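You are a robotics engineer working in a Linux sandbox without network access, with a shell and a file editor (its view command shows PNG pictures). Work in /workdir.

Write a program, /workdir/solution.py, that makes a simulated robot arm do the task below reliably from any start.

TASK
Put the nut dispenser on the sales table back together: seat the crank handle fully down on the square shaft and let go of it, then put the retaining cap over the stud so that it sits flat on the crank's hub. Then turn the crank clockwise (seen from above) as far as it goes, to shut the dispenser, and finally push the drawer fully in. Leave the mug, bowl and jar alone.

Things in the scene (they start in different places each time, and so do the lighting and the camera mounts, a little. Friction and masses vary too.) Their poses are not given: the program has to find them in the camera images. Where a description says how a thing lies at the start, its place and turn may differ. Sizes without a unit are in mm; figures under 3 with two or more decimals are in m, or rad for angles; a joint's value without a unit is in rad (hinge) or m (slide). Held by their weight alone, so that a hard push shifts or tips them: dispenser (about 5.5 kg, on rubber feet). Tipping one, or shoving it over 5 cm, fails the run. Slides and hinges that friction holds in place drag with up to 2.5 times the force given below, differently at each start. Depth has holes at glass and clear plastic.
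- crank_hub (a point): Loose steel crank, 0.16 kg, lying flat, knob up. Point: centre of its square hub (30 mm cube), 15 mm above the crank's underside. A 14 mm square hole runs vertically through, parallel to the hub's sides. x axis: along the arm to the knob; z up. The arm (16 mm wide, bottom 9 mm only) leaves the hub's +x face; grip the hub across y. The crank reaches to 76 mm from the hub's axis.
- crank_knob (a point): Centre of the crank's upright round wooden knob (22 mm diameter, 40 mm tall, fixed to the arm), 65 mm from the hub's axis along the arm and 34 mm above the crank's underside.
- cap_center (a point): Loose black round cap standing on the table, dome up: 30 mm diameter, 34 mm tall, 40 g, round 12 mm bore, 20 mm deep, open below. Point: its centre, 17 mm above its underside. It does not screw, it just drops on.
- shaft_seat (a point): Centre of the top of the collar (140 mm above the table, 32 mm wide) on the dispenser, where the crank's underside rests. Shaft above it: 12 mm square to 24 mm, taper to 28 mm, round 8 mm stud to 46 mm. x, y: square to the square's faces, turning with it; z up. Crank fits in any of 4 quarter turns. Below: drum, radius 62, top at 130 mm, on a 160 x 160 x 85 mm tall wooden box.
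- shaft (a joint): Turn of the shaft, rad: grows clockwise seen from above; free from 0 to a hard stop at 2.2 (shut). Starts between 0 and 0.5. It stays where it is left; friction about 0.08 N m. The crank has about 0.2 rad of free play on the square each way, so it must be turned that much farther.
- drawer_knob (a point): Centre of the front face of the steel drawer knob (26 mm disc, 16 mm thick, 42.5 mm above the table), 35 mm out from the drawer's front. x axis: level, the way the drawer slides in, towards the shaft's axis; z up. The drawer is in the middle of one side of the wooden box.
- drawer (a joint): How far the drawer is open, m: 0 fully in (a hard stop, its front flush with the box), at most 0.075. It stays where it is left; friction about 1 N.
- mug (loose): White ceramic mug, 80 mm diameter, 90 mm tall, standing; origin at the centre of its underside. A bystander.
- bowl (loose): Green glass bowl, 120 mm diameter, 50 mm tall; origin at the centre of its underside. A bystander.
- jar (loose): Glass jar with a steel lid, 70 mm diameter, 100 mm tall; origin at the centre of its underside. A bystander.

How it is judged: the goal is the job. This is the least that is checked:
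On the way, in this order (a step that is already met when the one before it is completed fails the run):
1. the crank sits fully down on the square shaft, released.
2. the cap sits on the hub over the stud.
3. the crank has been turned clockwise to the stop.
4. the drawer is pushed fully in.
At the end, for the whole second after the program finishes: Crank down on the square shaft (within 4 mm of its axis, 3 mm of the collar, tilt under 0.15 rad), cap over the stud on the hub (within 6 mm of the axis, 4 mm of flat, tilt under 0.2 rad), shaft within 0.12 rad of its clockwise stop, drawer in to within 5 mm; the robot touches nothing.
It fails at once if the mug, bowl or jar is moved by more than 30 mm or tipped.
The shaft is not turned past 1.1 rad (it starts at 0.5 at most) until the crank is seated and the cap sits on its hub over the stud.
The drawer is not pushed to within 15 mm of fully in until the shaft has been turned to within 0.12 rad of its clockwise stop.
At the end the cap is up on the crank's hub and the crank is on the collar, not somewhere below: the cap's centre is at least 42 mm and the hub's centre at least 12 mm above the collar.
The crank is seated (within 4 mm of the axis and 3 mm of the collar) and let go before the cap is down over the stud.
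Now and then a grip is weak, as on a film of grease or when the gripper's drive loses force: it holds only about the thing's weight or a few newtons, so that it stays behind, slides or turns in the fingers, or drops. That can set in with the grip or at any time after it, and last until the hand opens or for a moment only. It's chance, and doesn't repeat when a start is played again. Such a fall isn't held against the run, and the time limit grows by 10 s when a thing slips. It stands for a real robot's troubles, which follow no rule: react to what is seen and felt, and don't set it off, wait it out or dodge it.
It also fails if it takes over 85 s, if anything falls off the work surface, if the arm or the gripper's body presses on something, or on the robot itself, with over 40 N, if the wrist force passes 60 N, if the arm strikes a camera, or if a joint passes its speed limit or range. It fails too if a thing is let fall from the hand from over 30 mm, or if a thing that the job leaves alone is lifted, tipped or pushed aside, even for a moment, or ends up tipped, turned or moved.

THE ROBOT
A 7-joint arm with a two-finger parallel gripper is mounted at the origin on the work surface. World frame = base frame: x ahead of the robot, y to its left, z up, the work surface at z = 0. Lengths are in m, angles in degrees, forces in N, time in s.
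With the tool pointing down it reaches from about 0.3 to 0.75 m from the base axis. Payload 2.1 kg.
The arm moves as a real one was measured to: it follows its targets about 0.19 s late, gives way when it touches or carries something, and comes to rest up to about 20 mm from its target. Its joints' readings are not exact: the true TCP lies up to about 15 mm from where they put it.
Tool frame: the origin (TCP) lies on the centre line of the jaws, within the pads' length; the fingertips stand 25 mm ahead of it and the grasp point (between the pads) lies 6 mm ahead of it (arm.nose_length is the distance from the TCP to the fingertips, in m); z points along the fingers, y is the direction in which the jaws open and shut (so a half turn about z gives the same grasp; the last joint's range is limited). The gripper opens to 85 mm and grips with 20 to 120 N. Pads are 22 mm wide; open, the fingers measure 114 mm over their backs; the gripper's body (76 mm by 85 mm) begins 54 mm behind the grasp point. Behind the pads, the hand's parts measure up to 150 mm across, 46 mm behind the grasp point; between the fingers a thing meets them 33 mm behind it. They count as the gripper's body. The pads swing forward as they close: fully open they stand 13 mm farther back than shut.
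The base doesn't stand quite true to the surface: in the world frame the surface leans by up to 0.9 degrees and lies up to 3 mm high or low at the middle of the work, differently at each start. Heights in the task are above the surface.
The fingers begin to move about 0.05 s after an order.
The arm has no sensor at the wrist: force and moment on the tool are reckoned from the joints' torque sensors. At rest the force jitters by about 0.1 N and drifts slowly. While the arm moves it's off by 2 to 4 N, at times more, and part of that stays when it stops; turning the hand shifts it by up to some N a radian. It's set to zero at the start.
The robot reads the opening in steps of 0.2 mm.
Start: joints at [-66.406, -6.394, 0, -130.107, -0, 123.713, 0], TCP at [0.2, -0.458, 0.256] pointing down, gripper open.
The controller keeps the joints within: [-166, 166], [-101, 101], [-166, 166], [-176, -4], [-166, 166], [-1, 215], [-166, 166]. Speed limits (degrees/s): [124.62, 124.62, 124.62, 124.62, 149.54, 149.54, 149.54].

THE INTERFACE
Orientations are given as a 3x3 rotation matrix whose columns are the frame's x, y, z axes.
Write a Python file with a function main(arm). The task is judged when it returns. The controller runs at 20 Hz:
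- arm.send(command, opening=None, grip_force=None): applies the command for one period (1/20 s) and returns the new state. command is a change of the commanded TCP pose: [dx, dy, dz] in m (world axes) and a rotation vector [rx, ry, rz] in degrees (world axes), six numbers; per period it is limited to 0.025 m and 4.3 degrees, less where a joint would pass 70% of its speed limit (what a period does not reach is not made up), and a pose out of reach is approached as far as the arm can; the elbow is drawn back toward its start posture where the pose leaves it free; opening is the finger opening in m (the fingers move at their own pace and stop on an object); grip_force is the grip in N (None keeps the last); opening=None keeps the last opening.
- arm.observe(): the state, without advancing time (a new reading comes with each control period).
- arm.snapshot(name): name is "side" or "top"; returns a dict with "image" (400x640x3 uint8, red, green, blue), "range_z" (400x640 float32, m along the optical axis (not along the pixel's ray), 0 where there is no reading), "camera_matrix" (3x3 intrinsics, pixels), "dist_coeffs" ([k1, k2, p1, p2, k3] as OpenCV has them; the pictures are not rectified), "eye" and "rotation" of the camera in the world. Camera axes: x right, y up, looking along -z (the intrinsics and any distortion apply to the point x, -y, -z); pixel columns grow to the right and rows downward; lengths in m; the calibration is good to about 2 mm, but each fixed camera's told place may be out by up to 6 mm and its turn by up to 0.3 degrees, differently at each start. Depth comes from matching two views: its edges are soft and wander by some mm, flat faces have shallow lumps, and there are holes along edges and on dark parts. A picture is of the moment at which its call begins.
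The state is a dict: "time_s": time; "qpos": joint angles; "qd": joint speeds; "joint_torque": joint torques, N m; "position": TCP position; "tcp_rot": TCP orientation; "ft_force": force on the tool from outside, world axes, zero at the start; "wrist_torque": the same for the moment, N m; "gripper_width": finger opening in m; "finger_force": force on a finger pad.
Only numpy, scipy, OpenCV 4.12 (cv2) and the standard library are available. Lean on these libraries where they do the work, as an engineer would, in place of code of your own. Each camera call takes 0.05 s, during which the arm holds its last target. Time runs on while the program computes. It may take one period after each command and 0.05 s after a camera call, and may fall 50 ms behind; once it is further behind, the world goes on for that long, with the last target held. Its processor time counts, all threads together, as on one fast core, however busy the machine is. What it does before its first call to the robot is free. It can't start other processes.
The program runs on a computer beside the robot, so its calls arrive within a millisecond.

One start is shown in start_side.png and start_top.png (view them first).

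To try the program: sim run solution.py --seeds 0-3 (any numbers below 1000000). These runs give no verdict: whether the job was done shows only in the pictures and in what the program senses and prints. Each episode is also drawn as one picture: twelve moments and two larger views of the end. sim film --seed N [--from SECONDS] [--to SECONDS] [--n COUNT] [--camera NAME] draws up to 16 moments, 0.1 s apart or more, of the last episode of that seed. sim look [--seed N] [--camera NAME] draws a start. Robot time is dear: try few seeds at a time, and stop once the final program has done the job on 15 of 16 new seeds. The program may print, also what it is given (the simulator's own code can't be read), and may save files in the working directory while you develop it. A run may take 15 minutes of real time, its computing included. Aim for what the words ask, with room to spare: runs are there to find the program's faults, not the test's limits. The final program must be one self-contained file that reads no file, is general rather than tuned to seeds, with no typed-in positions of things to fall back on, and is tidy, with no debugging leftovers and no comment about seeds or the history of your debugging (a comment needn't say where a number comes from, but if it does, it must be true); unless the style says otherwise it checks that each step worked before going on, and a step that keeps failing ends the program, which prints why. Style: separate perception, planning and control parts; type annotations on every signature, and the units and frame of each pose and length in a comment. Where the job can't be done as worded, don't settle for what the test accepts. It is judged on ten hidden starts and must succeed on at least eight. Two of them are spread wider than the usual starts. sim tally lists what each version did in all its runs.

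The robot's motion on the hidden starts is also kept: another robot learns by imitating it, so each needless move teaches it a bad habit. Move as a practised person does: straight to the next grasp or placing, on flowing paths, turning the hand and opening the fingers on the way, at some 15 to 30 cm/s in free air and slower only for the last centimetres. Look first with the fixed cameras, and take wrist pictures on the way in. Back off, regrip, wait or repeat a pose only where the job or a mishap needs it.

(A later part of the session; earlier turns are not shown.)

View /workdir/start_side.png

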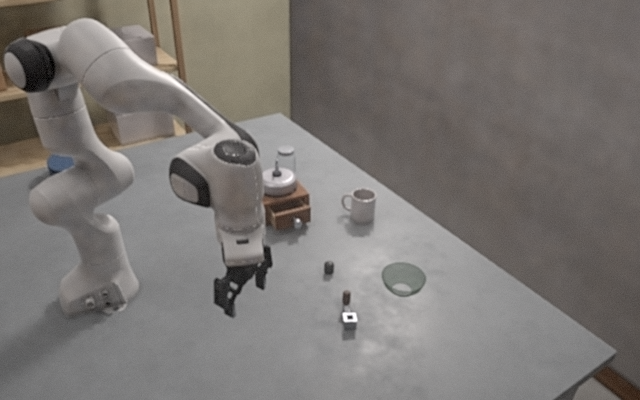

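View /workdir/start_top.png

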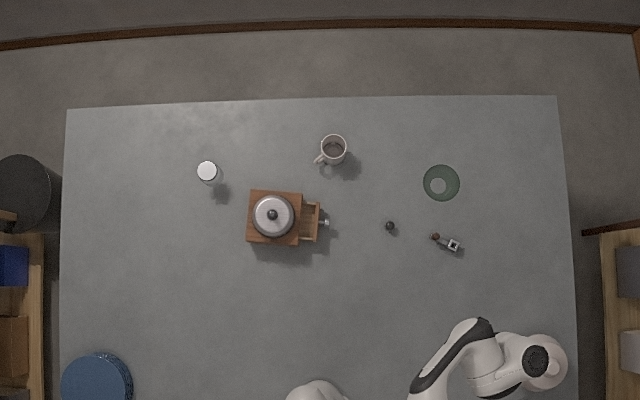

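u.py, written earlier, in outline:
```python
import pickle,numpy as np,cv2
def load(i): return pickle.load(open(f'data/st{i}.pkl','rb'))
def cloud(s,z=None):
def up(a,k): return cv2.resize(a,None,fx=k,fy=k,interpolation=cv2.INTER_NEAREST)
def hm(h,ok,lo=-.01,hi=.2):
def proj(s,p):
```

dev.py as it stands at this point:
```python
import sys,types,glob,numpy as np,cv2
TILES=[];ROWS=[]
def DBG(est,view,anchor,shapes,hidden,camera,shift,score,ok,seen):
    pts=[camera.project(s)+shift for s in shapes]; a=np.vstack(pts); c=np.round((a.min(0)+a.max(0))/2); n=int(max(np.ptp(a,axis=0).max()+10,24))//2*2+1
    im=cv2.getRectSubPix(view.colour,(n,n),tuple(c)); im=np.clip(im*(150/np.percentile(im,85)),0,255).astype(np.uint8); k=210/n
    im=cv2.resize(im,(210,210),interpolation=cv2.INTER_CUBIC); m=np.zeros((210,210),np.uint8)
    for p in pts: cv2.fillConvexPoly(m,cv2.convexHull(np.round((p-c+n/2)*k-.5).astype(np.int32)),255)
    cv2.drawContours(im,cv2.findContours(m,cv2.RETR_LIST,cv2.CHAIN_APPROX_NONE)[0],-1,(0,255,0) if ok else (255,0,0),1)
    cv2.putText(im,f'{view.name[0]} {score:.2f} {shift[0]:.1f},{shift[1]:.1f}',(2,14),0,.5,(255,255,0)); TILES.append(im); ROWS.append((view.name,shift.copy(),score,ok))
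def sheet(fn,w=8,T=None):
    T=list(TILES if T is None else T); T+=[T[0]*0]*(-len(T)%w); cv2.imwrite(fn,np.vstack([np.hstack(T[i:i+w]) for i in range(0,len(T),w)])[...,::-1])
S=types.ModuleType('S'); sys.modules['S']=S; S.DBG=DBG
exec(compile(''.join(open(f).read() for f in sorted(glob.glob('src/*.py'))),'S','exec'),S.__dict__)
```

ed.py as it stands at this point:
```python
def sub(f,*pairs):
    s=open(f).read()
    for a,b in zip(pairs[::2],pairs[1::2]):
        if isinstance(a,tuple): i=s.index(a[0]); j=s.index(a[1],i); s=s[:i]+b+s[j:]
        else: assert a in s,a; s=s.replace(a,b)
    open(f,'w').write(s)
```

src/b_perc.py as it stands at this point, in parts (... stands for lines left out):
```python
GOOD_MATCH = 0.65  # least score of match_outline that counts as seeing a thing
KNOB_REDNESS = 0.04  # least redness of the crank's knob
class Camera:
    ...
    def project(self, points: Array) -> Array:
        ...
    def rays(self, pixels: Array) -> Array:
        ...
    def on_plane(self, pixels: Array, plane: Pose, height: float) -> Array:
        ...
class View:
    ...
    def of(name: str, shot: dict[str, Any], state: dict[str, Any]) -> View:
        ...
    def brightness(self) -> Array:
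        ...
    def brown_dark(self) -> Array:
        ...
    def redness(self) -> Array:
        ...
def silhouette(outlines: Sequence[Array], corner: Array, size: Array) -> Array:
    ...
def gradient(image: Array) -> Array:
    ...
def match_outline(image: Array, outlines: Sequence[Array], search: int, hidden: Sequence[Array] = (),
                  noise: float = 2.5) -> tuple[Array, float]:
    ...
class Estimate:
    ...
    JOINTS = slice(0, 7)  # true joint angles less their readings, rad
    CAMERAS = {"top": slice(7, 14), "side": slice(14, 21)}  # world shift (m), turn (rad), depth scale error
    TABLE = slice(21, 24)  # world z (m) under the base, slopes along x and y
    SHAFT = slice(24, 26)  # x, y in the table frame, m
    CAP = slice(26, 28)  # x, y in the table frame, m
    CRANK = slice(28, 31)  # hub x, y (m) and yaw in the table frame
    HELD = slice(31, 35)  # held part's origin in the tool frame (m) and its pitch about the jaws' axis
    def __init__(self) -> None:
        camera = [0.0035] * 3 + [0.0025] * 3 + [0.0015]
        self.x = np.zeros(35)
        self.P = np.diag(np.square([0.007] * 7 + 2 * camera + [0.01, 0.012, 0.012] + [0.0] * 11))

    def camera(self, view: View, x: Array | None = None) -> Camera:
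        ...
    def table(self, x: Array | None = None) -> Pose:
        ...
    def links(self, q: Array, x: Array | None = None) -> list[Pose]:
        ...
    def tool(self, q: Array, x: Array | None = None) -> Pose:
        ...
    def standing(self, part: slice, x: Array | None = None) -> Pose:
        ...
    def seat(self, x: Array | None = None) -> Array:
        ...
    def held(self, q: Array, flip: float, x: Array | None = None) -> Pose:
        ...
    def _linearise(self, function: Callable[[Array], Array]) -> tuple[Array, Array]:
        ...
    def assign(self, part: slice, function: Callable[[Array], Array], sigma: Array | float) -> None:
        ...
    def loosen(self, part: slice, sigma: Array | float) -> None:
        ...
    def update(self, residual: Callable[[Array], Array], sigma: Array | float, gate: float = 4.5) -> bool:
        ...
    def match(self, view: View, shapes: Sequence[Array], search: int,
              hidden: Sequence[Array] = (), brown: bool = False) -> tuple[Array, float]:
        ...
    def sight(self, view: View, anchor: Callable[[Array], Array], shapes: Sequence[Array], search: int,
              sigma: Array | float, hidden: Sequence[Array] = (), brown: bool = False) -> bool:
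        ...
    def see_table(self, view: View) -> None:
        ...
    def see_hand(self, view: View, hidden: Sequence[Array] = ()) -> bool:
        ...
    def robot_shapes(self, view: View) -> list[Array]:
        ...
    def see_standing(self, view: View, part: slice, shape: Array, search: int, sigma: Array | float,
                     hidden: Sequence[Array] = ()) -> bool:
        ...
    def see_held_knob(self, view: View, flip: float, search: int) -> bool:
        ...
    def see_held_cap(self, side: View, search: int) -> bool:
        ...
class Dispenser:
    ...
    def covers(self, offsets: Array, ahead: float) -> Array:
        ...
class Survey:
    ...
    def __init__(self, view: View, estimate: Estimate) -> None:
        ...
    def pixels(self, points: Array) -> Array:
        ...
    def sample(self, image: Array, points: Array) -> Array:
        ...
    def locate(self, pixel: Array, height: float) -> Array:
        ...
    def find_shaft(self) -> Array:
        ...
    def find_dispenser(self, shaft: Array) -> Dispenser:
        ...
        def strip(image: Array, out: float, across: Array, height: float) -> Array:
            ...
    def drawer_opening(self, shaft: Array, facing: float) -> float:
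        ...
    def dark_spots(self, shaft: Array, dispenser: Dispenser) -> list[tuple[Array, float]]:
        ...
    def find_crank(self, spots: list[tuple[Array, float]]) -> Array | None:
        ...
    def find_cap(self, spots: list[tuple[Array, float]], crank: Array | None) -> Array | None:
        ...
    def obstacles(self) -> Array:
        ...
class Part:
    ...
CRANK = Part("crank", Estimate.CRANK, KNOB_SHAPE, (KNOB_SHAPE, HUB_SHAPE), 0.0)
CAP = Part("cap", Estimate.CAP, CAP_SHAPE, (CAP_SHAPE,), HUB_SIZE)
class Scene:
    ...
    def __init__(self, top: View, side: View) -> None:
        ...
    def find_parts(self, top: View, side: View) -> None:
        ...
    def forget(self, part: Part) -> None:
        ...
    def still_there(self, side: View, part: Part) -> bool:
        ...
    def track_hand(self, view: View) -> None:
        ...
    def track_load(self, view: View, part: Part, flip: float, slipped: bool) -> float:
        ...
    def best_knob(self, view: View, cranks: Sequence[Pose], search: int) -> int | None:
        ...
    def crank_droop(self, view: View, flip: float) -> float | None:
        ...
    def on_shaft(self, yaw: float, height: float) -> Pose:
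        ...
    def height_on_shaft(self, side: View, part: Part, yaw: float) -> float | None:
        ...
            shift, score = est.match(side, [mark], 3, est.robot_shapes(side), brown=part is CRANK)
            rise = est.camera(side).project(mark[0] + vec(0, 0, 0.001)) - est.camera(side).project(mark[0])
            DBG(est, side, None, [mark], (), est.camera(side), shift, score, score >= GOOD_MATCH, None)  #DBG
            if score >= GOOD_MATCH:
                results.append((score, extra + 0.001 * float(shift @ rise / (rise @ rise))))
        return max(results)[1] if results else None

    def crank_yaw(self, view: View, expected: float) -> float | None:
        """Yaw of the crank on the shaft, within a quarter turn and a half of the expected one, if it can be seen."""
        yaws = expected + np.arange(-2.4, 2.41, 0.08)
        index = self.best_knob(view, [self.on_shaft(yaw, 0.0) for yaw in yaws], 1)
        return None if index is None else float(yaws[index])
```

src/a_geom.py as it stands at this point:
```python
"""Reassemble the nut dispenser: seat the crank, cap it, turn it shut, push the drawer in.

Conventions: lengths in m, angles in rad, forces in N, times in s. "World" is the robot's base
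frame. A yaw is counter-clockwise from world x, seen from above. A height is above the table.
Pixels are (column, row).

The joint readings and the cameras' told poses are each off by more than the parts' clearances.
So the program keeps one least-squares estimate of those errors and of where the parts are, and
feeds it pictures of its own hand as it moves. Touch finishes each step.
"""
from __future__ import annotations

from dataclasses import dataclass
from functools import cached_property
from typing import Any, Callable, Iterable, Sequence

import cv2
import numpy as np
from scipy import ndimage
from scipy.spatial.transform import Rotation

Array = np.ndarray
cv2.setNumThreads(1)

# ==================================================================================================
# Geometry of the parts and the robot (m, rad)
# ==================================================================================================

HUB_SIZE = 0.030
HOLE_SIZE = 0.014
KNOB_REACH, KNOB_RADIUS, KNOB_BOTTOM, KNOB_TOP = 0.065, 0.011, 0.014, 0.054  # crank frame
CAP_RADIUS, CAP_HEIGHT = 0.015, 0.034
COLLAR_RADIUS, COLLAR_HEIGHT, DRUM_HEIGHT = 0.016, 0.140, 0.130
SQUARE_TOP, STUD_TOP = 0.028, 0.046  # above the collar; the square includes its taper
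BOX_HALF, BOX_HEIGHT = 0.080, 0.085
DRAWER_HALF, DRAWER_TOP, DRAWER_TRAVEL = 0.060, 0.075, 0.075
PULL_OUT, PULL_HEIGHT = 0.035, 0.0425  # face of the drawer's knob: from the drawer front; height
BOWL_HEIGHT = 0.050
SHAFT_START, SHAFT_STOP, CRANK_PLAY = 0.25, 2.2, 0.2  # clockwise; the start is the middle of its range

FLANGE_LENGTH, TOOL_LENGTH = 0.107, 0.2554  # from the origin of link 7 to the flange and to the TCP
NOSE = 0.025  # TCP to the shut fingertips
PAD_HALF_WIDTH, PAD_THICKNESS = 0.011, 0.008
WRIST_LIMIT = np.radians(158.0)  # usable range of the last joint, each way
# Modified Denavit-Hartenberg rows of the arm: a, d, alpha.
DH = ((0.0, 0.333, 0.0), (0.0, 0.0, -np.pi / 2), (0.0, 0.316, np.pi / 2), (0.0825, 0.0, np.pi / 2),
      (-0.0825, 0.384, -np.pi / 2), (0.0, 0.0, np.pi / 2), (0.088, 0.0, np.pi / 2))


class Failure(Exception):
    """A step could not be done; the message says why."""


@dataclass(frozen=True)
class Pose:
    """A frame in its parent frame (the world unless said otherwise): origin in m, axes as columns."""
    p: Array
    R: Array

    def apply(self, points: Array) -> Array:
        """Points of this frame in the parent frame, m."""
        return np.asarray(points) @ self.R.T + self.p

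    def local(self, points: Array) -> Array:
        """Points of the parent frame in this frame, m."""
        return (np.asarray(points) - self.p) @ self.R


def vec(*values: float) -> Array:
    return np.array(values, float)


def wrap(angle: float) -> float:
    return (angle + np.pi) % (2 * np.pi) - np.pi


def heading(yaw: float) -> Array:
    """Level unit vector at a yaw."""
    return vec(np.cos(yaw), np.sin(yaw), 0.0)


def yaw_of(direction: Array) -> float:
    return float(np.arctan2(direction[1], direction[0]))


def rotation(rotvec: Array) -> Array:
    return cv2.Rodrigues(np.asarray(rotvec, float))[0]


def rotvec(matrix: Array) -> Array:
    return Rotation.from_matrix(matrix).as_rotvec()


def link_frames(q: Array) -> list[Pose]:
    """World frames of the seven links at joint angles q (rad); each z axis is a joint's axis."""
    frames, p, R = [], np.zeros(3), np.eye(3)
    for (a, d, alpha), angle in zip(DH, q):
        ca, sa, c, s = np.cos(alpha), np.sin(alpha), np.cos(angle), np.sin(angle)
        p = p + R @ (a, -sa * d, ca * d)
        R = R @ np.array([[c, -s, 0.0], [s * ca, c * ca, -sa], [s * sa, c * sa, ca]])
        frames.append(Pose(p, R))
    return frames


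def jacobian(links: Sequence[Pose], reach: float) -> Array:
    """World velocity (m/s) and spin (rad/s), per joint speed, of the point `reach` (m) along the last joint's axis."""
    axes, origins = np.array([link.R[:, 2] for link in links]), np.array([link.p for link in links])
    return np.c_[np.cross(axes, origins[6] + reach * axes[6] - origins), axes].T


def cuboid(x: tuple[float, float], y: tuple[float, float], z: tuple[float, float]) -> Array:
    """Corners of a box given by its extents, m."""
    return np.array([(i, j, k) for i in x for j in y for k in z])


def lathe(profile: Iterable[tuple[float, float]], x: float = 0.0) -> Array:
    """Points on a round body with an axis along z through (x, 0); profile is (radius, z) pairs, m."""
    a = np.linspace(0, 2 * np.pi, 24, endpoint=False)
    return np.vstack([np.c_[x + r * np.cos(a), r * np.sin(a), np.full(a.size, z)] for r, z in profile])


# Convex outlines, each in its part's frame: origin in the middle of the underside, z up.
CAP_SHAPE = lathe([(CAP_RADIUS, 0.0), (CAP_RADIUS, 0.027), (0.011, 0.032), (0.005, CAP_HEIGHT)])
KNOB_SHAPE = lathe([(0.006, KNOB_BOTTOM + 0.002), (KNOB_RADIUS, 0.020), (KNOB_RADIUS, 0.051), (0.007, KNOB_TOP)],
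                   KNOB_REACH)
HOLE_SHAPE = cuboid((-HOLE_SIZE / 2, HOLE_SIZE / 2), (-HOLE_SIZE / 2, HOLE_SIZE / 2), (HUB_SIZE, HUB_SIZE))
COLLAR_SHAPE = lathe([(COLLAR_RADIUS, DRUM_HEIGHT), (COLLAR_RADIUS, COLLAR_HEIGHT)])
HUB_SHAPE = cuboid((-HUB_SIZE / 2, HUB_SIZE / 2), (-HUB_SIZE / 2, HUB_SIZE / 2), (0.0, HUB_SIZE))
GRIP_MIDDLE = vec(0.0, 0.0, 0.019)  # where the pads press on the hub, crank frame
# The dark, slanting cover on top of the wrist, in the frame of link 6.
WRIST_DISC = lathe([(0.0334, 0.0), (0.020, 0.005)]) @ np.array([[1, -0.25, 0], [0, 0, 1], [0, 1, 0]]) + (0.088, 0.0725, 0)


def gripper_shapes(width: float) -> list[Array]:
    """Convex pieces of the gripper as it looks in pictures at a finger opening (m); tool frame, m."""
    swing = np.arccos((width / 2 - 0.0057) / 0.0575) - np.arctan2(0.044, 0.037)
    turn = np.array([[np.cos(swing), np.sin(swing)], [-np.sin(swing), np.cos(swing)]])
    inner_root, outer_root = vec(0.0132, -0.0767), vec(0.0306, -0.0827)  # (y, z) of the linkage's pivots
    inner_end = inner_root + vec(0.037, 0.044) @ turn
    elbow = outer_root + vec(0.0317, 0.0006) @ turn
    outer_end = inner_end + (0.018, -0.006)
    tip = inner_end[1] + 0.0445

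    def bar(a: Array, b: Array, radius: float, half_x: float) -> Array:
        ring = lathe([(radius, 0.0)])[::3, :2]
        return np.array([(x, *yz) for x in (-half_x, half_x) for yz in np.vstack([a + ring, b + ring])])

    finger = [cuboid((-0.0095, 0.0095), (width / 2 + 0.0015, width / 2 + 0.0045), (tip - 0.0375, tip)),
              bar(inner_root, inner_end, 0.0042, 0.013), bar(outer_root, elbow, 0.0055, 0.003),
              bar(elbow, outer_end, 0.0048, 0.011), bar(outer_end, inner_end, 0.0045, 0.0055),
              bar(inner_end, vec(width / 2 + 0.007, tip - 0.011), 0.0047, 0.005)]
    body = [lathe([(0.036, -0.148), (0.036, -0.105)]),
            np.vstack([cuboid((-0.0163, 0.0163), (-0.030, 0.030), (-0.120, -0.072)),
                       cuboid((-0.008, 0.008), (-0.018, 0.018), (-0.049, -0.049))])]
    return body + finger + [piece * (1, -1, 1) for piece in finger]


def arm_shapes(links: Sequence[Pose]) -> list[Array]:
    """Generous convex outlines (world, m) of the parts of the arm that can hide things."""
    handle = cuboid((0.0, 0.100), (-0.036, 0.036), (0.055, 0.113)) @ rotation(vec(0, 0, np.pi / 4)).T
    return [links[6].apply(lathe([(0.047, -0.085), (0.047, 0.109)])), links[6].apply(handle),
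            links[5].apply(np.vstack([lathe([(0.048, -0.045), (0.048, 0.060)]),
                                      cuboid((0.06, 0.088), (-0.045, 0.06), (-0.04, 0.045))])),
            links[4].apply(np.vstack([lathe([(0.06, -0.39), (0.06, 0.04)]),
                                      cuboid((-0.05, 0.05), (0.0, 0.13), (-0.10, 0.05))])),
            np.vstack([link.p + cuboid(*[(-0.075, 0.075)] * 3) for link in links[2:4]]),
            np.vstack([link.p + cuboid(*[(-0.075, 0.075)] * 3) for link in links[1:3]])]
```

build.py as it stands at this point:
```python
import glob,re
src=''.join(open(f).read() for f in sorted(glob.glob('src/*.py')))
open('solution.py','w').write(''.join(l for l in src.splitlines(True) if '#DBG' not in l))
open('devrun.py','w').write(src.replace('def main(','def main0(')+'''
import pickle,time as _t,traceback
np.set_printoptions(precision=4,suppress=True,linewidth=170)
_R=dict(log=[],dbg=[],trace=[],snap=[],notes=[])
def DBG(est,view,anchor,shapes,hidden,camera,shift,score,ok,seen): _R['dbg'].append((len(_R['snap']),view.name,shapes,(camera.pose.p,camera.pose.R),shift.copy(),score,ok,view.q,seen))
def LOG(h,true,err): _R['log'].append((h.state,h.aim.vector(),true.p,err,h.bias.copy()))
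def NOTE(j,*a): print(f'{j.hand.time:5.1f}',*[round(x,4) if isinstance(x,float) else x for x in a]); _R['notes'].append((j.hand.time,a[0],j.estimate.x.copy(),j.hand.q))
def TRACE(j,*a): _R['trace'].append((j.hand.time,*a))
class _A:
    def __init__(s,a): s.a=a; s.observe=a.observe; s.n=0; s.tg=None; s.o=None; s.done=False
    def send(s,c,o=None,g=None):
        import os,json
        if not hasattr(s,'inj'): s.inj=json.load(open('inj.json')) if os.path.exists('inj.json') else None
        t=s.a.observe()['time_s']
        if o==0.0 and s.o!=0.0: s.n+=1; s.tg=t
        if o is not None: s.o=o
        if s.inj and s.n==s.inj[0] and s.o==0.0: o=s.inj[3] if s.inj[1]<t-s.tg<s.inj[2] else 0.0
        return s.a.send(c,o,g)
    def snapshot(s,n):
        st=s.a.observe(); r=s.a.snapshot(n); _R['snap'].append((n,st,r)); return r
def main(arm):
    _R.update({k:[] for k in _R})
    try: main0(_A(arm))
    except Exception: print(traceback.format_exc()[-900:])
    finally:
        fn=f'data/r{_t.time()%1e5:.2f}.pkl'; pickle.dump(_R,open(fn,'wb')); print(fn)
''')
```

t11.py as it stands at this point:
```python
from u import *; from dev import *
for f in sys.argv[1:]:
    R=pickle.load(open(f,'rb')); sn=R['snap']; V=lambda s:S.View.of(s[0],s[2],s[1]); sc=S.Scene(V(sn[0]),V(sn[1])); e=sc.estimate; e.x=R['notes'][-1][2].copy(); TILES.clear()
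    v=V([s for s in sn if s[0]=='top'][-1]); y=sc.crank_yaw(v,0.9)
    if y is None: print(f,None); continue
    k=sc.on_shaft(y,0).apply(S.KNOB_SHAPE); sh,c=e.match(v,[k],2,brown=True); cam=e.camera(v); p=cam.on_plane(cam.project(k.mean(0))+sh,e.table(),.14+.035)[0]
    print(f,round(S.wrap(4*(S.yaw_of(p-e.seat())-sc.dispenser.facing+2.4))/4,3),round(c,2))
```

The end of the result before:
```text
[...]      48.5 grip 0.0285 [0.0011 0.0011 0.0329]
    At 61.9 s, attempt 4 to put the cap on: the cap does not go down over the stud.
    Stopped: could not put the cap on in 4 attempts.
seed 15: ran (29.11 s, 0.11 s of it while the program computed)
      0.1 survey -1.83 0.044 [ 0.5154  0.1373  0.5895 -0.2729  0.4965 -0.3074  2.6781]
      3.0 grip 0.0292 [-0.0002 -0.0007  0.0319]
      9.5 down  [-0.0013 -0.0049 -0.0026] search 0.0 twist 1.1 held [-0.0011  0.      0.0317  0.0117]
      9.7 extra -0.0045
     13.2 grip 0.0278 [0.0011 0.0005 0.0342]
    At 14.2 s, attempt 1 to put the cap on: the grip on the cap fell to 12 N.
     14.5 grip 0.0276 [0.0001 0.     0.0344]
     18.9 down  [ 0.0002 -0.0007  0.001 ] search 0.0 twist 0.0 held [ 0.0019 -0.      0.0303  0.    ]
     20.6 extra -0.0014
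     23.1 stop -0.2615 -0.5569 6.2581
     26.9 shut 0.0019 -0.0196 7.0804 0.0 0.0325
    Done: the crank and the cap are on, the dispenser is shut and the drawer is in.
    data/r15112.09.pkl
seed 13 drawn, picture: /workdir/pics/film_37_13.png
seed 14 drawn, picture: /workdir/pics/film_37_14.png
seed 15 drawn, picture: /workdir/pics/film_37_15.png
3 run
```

```bash
cd /workdir; rm inj.json; wc -l src/*; cat > t12.py <<'E'
from u import *; from dev import *; import multiprocessing as mp
S.DBG=lambda *a:None
files=sorted(glob.glob('data/r1*.pkl')); RUNS=[]
for f in files:
    try: R=pickle.load(open(f,'rb'))
    except Exception: continue
    N={}
    for n in R['notes']: N.setdefault(n[1],n)
    if 'down' not in N or sum(s[1]['time_s']<N['down'][0] for s in R['snap'])!=11: continue
    if min(l[0]['finger_force'] for l in R['log'] if N['grip'][0]<l[0]['time_s']<N['down'][0])<45: continue
    RUNS.append((f,[S.View.of(n,s,st) for n,st,s in R['snap'][:11]],N['grip'][3],N['down'][3]))
D0=S.WRIST_DISC.copy(); G0=S.gripper_shapes; K0=S.KNOB_SHAPE.copy(); C0=S.CAP_SHAPE.copy(); U0=S.Estimate.update; I0=S.Estimate.__init__
def replay(a):
    k,p,opt=a; f,V,qg,qd=RUNS[k]; p=np.array(p)*1e-3
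    S.WRIST_DISC=D0+p[:3]; S.gripper_shapes=lambda w:[s+(0,0,p[3]) for s in G0(w)]; S.KNOB_SHAPE[:]=K0+(p[4],0,p[5]); S.CAP_SHAPE[:]=C0+(0,0,p[6]); W=[]; LD=[]
    def init(s):
        I0(s); s.P[:7,:7]=np.eye(7)*opt.get('q',.007)**2
        for c in (7,14):
            s.P[c:c+3,c:c+3]=np.eye(3)*opt.get('t',.0035)**2; s.P[c+3:c+6,c+3:c+6]=np.eye(3)*opt.get('r',.0025)**2; s.P[c+6,c+6]=opt.get('s',.0015)**2
    def upd(s,res,sig,gate=4.5):
        v,H=s._linearise(res); Sg=H@s.P@H.T+np.diag(np.broadcast_to(np.square(sig),v.shape)); L=np.linalg.cholesky(Sg); W.append(np.linalg.solve(L,v)); LD.append(np.log(np.diag(L)).sum()); return U0(s,res,sig,np.inf)
    S.Estimate.update=upd; S.Estimate.__init__=init
    sc=S.Scene(V[0],V[1]); e=sc.estimate
    for v in V[2:5]: sc.track_hand(v)
    flip=np.sign(e.tool(qg).R[:,0]@e.standing(e.CRANK).R[:,0])
    e.assign(e.HELD,lambda x:S.vec(*e.tool(qg,x).local(e.standing(e.CRANK,x).p)*(1,0,1),0),S.vec(.0006,.0002,.0006,.012))
    for v in V[5:]: sc.track_load(v,S.CRANK,flip,False)
    r=lambda x:e.held(qd,flip,x).p-e.seat(x)+(0,0,.0015); d,H=e._linearise(r); sd=np.sqrt(np.diag(H@e.P@H.T)); e.update(r,S.vec(.0007,.0007,.0007))
    return np.concatenate(W),d*1e3,sd*1e3,sum(LD),e.x[:7]
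if __name__=='__main__':
  with mp.Pool(4) as P:
    ev=lambda p,opt={}:P.map(replay,[(k,p,opt) for k in range(len(RUNS))])
    p=np.zeros(7); r=ev(p)
    for R_,x in zip(RUNS,r): print(R_[0],x[1].round(1),x[2].round(1),len(x[0]),(x[0]**2).mean().round(2),np.degrees(x[4]).round(2))
    for it in range(2):
        r=ev(p); rs=[ev(p+d*.5) for d in np.eye(7)]; ok=[k for k in range(len(r)) if all(len(q[k][0])==len(r[k][0]) for q in rs)]
        cat=lambda r:np.concatenate([r[k][0] for k in ok]); w0=cat(r); J=np.array([(cat(q)-w0)/.5 for q in rs]).T; w=(1/(1+(w0/2.5)**2))*(abs(J).max(1)<2); A=J.T@(J*w[:,None])+np.eye(7)*.1
        p=p-np.linalg.solve(A,J.T@(w*w0)+.1*p); print(p.round(2),np.sqrt(np.diag(np.linalg.inv(A))).round(2))
    for opt in ({},{'q':.004},{'q':.01},{'t':.002},{'r':.0015},{'s':.0005},{'s':.003}):
        r=ev(p,opt); d=np.array([x[1] for x in r]); print(opt,d.mean(0).round(2),d.std(0).round(2),round(sum(x[3]+.5*np.minimum(x[0]**2,12).sum() for x in r),1))
E
OMP_NUM_THREADS=1 python3 t12.py
```

View /workdir/pics/film_37_14.png

```text
  167 src/a_geom.py
  569 src/b_perc.py
  161 src/c_plan.py
  155 src/d_ctrl.py
  411 src/e_task.py
 1463 total
data/r14439.29.pkl [0.1 0.9 1.3] [1.1 1.2 1.1] 55 0.65 [ 0.05 -0.09  0.24 -0.59  0.89 -0.86 -0.04]
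data/r14441.74.pkl [-1.5 -0.5 -0.5] [0.9 1.5 1. ] 53 0.59 [ 0.1   0.18  0.16 -0.62  1.04 -0.33  0.14]
data/r14446.51.pkl [-1.4 -1.1  0.5] [0.8 1.3 1.1] 55 0.69 [ 0.29  0.27  0.17 -0.27  0.82 -0.58 -0.05]
data/r14829.08.pkl [-0.  -0.5 -0.5] [1.  1.5 1. ] 53 0.53 [ 0.12  0.19  0.16 -0.54  1.06 -0.41  0.05]
data/r14830.72.pkl [-0.4  0.8  0.8] [1.1 1.2 1.1] 57 0.8 [ 0.07 -0.11  0.21 -0.56  0.97 -0.92  0.  ]
data/r14831.67.pkl [-2.8 -3.   0.2] [1.2 1.4 1.1] 55 0.57 [ 0.14  0.4   0.2  -0.35  1.04 -0.27 -0.08]
data/r14842.02.pkl [-0.  -0.5  0. ] [0.8 1.3 1.1] 55 0.59 [ 0.25  0.2   0.21 -0.2   0.82 -0.65  0.04]
data/r14949.22.pkl [-0.6 -1.5  0.9] [0.8 1.3 1.1] 57 0.46 [ 0.15  0.18  0.28 -0.14  0.79 -0.71 -0.15]
data/r14960.48.pkl [-1.8 -0.9 -0.4] [1.2 1.3 1.1] 55 0.47 [-0.02  0.08  0.24 -0.44  0.9  -0.37 -0.17]
data/r14961.01.pkl [-0.8 -0.8  0.2] [1.1 1.2 1. ] 53 0.43 [ 0.18  0.11  0.26 -0.36  0.83 -0.59 -0.01]
data/r14961.07.pkl [-0.8 -1.5 -0.8] [0.9 1.2 1.1] 55 0.62 [ 0.15  0.1   0.06 -0.34  1.05 -0.77 -0.06]
data/r14986.55.pkl [-0.9 -1.   0.3] [1.2 1.3 1. ] 55 0.76 [ 0.12  0.11  0.3  -0.56  1.17 -0.49 -0.14]
data/r14990.80.pkl [ 0.1 -0.9 -0.9] [0.9 1.3 1. ] 55 0.67 [ 0.14 -0.04  0.15 -0.55  0.84 -0.58 -0.05]
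data/r14992.97.pkl [-0.6 -2.4 -0.4] [0.9 1.2 1. ] 55 0.6 [-0.   -0.04  0.43 -0.57  0.96 -0.45 -0.25]
data/r14998.93.pkl [-2.3 -2.2 -0.2] [0.9 1.2 1.1] 53 1.01 [-0.   -0.06  0.38 -0.74  1.26 -0.6  -0.05]
data/r15112.09.pkl [-1.3 -4.9 -1.1] [0.8 1.3 1. ] 53 1.18 [-0.25  0.01  0.5  -0.79  1.24 -0.53 -0.13]
data/r15112.14.pkl [-1.5 -2.3  0.7] [0.9 1.4 1. ] 53 0.49 [ 0.1   0.04  0.27 -0.38  0.93 -0.59  0.04]
[ 0.94 -0.85  2.31 -1.43 -0.07 -1.2  -0.17] [0.45 1.06 0.4  0.85 0.2  0.62 0.66]
[ 1.33 -1.59  2.73 -1.22 -0.05 -1.57 -0.48] [0.45 1.06 0.39 0.86 0.2  0.63 0.64]
{} [-0.93 -0.6  -0.  ] [0.8  1.3  0.64] -956.3
{'q': 0.004} [-0.82 -0.58  0.03] [0.79 1.3  0.58] -919.7
{'q': 0.01} [-0.94 -0.56 -0.01] [0.82 1.3  0.67] -954.3
{'t': 0.002} [-0.97 -0.64  0.04] [0.72 1.28 0.62] -956.2
{'r': 0.0015} [-0.82 -0.35 -0.  ] [0.89 1.47 0.73] -951.4
{'s': 0.0005} [-0.9  -0.5   0.01] [0.94 1.52 0.64] -936.7
{'s': 0.003} [-0.95 -0.67  0.01] [0.77 1.22 0.67] -959.0
```

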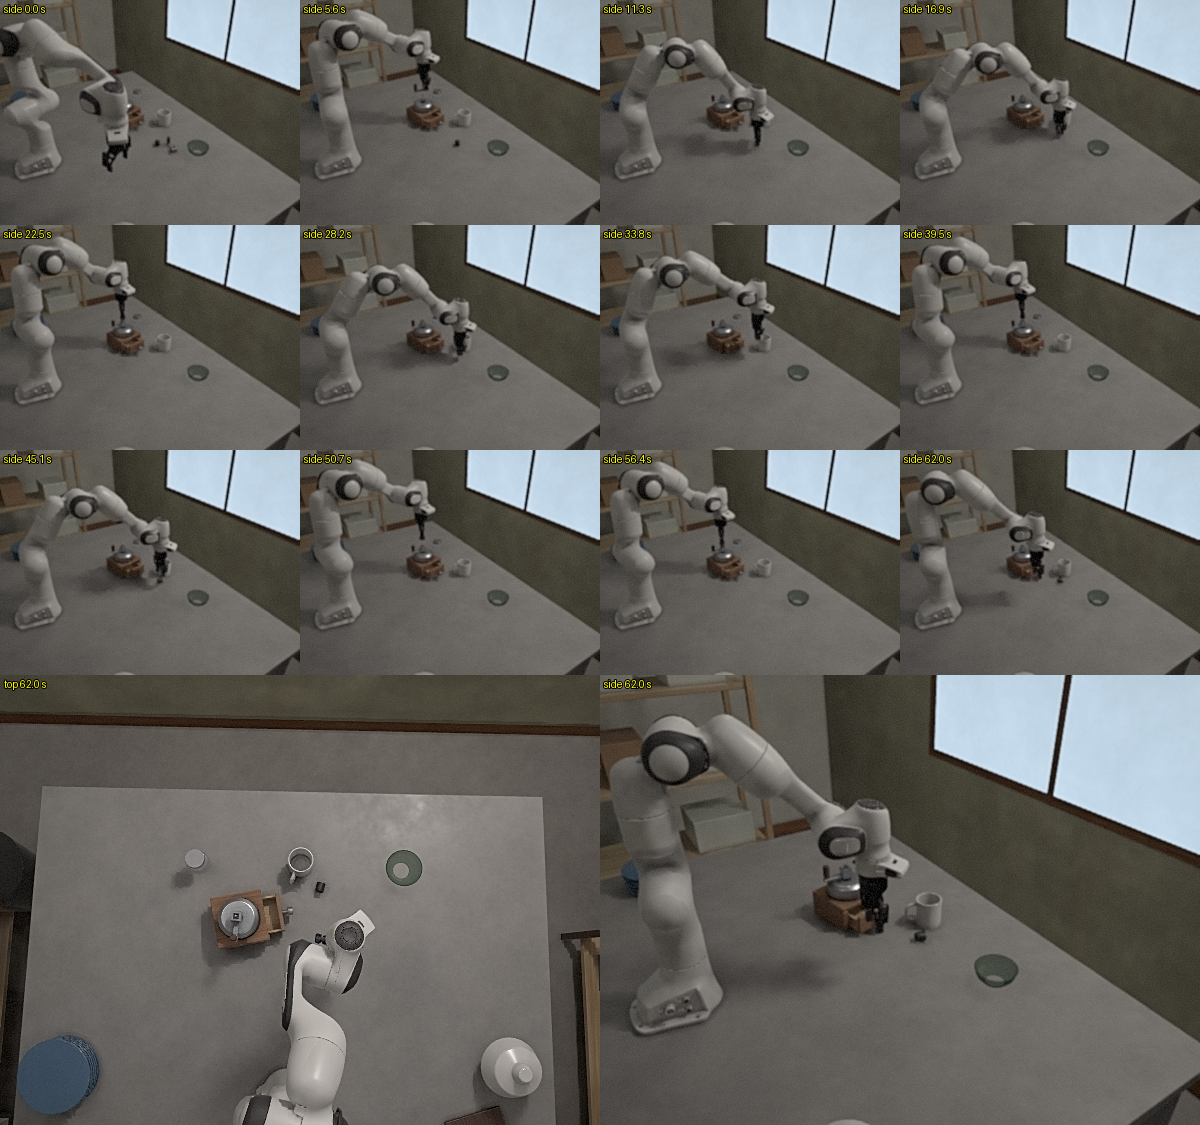

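```bash
cd /workdir; python3 - <<'E'
from ed import sub
sub('t12.py',"I0(s); s.P[:7,:7]=np.eye(7)*opt.get('q',.007)**2","I0(s); s.x[:7]=p[7:14]*2; s.P[:7,:7]=np.eye(7)*opt.get('q',.002)**2",
"p=np.zeros(7); r=ev(p)","p=np.r_[np.zeros(7),np.radians([.1,.1,.25,-.45,.95,-.55,0])*500]; r=ev(p)","for d in np.eye(7)]","for d in np.eye(14)]","A=J.T@(J*w[:,None])+np.eye(7)*.1","pr=np.r_[[.1]*7,[.03]*7]; A=J.T@(J*w[:,None])+np.diag(pr)","+.1*p)","+pr*p)",
"    for R_,x in zip(RUNS,r): print(R_[0],x[1].round(1),x[2].round(1),len(x[0]),(x[0]**2).mean().round(2),np.degrees(x[4]).round(2))\n","","range(2):","range(3):","{'q':.004},{'q':.01}","{'q':.0005},{'q':.001},{'q':.003},{'q':.005}")
open('t12.py','a').write("    print(np.degrees(p[7:]*2e-3)); print(np.array([x[1] for x in ev(p)]).round(1).T)\n")
E
OMP_NUM_THREADS=1 python3 t12.py
```

```text
[ 0.26  0.15  0.35 -0.79 -0.06 -0.94  0.12  0.06  0.06  3.07 -4.23  9.47 -6.11 -1.91] [0.59 1.   0.54 0.86 0.2  0.61 0.65 0.89 0.64 0.88 0.81 1.11 1.2  1.62]
[ 0.26  0.08  0.57 -1.08 -0.1  -1.04  0.22  0.08  0.17  3.15 -4.17  9.32 -6.37 -1.96] [0.59 1.06 0.55 0.9  0.2  0.61 0.67 0.91 0.62 0.91 0.81 1.14 1.26 1.68]
[ 0.14  0.26  0.48 -1.37 -0.12 -0.76  0.32 -0.19  0.11  3.35 -4.18  9.5  -6.71 -3.09] [0.64 1.08 0.55 0.9  0.2  0.6  0.67 0.9  0.65 0.86 0.85 1.1  1.34 1.65]
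{} [-0.87 -0.37  0.11] [0.78 1.15 0.65] -1071.6
{'q': 0.0005} [-0.83 -0.28  0.13] [0.74 1.03 0.63] -1083.1
{'q': 0.001} [-0.85 -0.31  0.12] [0.75 1.07 0.63] -1080.8
{'q': 0.003} [-0.88 -0.42  0.1 ] [0.79 1.2  0.66] -1061.0
{'q': 0.005} [-0.88 -0.47  0.09] [0.81 1.26 0.69] -1040.1
{'t': 0.002} [-0.86 -0.36  0.12] [0.71 1.06 0.64] -1074.8
{'r': 0.0015} [-0.83 -0.27  0.11] [0.81 1.24 0.73] -1068.5
{'s': 0.0005} [-0.81 -0.25  0.15] [0.94 1.47 0.67] -1042.7
{'s': 0.003} [-0.89 -0.42  0.11] [0.75 1.08 0.66] -1075.7
[-0.0223  0.0129  0.3835 -0.4788  1.0886 -0.7687 -0.3541]
[[ 0.6 -1.7 -1.5 -0.2 -0.  -2.3 -0.2 -0.7 -1.4 -0.3 -1.4 -0.4 -0.1 -0.9 -2.1 -1.  -1.1]
 [ 1.7 -0.  -0.2 -0.3  1.5 -1.9 -0.1 -0.6  0.1  0.2 -0.8 -0.3  0.6 -1.2 -1.2 -3.3 -0.6]
 [ 1.4 -0.3  0.7 -0.3  0.9  0.3  0.2  0.8 -0.3  0.1 -0.7  0.6 -0.9 -0.5 -0.  -0.9  0.7]]
```

```bash
cd /workdir; python3 - <<'E'
from ed import sub
sub('src/b_perc.py',"[0.0025] * 3 + [0.0015]","[0.0025] * 3 + [0.0025]","        self.P = np.diag(np.square([0.007] * 7","        self.x[self.JOINTS] = JOINT_OFFSETS\n        self.P = np.diag(np.square([0.004] * 7",
("    def crank_yaw","XXXX") if 0 else "    def crank_yaw(self, view: View, expected: float)","    def crank_yaw(self, top: View, expected: float)")
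s=open('src/b_perc.py').read(); i=s.index('        """Yaw of the crank on the shaft, within')
s=s[:i]+'''        """Yaw of the crank on the shaft, within half a turn of the expected one, if its knob stands out in depth."""
        survey = Survey(top, self.estimate)
        yaws = expected + np.arange(-np.pi, np.pi, 0.03)
        tops = [vec(*self.estimate.x[Estimate.SHAFT], COLLAR_HEIGHT + KNOB_TOP) + KNOB_REACH * heading(y) for y in yaws]
        heights = survey.sample(survey.height, np.array(tops))
        heights[ndimage.maximum_filter1d(heights, 15, mode="wrap") > COLLAR_HEIGHT + KNOB_TOP + 0.015] = 0.0  # the arm
        heights = ndimage.uniform_filter1d(heights, 9, mode="wrap")
        return float(yaws[heights.argmax()]) if heights.max() > COLLAR_HEIGHT + 0.015 else None
'''
open('src/b_perc.py','w').write(s)
sub('src/a_geom.py',"# Modified Denavit","# True joint angles less their readings, as calibrated from pictures of this arm; refined in every run.\nJOINT_OFFSETS = np.radians([0.0, 0.0, 0.35, -0.47, 1.05, -0.72, -0.2])\n# Modified Denavit")
sub('build.py',"_R['snap'].append((n,st,r))","_R['snap'].append((n,st,r if n=='top' or len(_R['snap'])<2 else {**r,'range_z':None}))","pickle.dump(_R,open(fn,'wb'))","_R['snap']=_R['snap'][:52]; pickle.dump(_R,open(fn,'wb'))")
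sub('t11.py',("    k=sc.on_shaft","    print(f,round"),"","S.yaw_of(p-e.seat())","y",",round(c,2)","")
E
python3 t11.py data/r14[89]*.pkl; python3 build.py;  echo '[1,1.1,1.7,0.0300]' > inj.json;  sim run devrun.py --seeds 16-17 | grep -v -e printed -e "inside";  echo '[1,1.25,1.6,0.036]' > inj.json;  sim run devrun.py --seeds 18-20 | grep -v -e printed -e "inside"; rm inj.json
```

```text
data/r14829.08.pkl 0.042
data/r14830.72.pkl None
data/r14831.67.pkl None
data/r14842.02.pkl 0.042
data/r14949.22.pkl None
data/r14960.48.pkl None
data/r14961.01.pkl 0.036
data/r14961.07.pkl 0.01
data/r14986.55.pkl None
data/r14990.80.pkl 0.059
data/r14992.97.pkl -0.019
data/r14998.93.pkl 0.021
seed 16: ran (11.55 s)
  peaks (forces smoothed over 0.04 s; joint_speed as a share of its limit): {'wrist_N': 4.56, 'joint_speed': 0.45}
      0.1 survey -1.66 0.047 [ 0.4857  0.2403  0.6626 -0.4235  0.6394 -0.1745 -1.9583]
      3.5 grip 0.0276 [ 0.0003 -0.0005  0.0327]
    At 5.6 s, attempt 1 to seat the crank: the crank has swung 35 degrees in the fingers.
      7.8 grip 0.0018 [-0.0003 -0.0015  0.0335]
    At 8.3 s, attempt 2 to seat the crank: the fingers are 2 mm apart, so they don't hold the part.
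      8.8 grip 0.0018 [ 0.0003 -0.0014  0.0337]
    At 9.2 s, attempt 3 to seat the crank: the fingers are 2 mm apart, so they don't hold the part.
      9.8 grip 0.0018 [ 0.0008 -0.001   0.0338]
    At 10.2 s, attempt 4 to seat the crank: the fingers are 2 mm apart, so they don't hold the part.
    Stopped: could not seat the crank in 4 attempts.
    data/r15346.90.pkl
seed 17: ran (25.05 s, 0.05 s of it while the program computed)
  peaks (forces smoothed over 0.04 s; joint_speed as a share of its limit): {'wrist_N': 10.9, 'joint_speed': 0.62}
      0.1 survey -1.62 0.05 [ 0.5899  0.0454  0.5567 -0.1832  0.4404 -0.1575 -2.2495]
      3.0 grip 0.029 [0.0001 0.0008 0.0312]
      8.0 down SLIPPED [-0.0005 -0.0005 -0.001 ] search 0.0 twist 0.0 held [ 0.0001 -0.      0.0326 -0.0089]
      8.2 extra -0.0013
     11.2 grip 0.0278 [ 0.0007 -0.0002  0.0345]
     14.8 down  [ 0.0008 -0.0003  0.0015] search 0.0 twist 0.0 held [ 0.0011 -0.      0.0315  0.    ]
     16.4 extra -0.0016
     19.0 stop -0.2372 -0.5308 6.386
     22.9 shut -0.0011 -0.0284 7.5716 0.0 0.0325
    Done: the crank and the cap are on, the dispenser is shut and the drawer is in.
    data/r15361.43.pkl
seed 16 drawn, picture: /workdir/pics/film_39_16.png
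seed 17 drawn, picture: /workdir/pics/film_39_17.png
2 run
seed 18: ran (10.25 s, 0.05 s of it while the program computed)
  peaks (forces smoothed over 0.04 s; joint_speed as a share of its limit): {'wrist_N': 6.82, 'joint_speed': 0.31}
      0.1 survey -1.78 0.059 [ 0.6503  0.1218  0.553  -0.2335  0.4847 -0.2145  3.1027]
      3.0 grip 0.0292 [ 0.0002 -0.0002  0.0315]
    Stopped: the crank is not to be seen upright on the table.
    data/r15377.15.pkl
seed 19: ran (9.16 s, 0.06 s of it while the program computed)
  peaks (forces smoothed over 0.04 s; joint_speed as a share of its limit): {'wrist_N': 5.95, 'joint_speed': 0.43}
      0.2 survey -1.8 0.061 [ 0.6442  0.2706  0.6643 -0.1882  0.4213 -0.4178  0.7412]
      3.1 grip 0.029 [0.0004 0.0004 0.0318]
    Stopped: the crank is not to be seen upright on the table.
    data/r15377.42.pkl
seed 20: ran (2.8 s)
  peaks (forces smoothed over 0.04 s; joint_speed as a share of its limit): {'wrist_N': 1.49, 'joint_speed': 0.22}
      0.1 survey -1.55 0.042 [ 0.6161  0.054   0.6702 -0.201   0.6318 -0.0794  0.6632]
    Stopped: the crank is not to be seen upright on the table.
    data/r15367.72.pkl
seed 18 drawn, picture: /workdir/pics/film_42_18.png
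seed 19 drawn, picture: /workdir/pics/film_42_19.png
seed 20 drawn, picture: /workdir/pics/film_42_20.png
3 run
```

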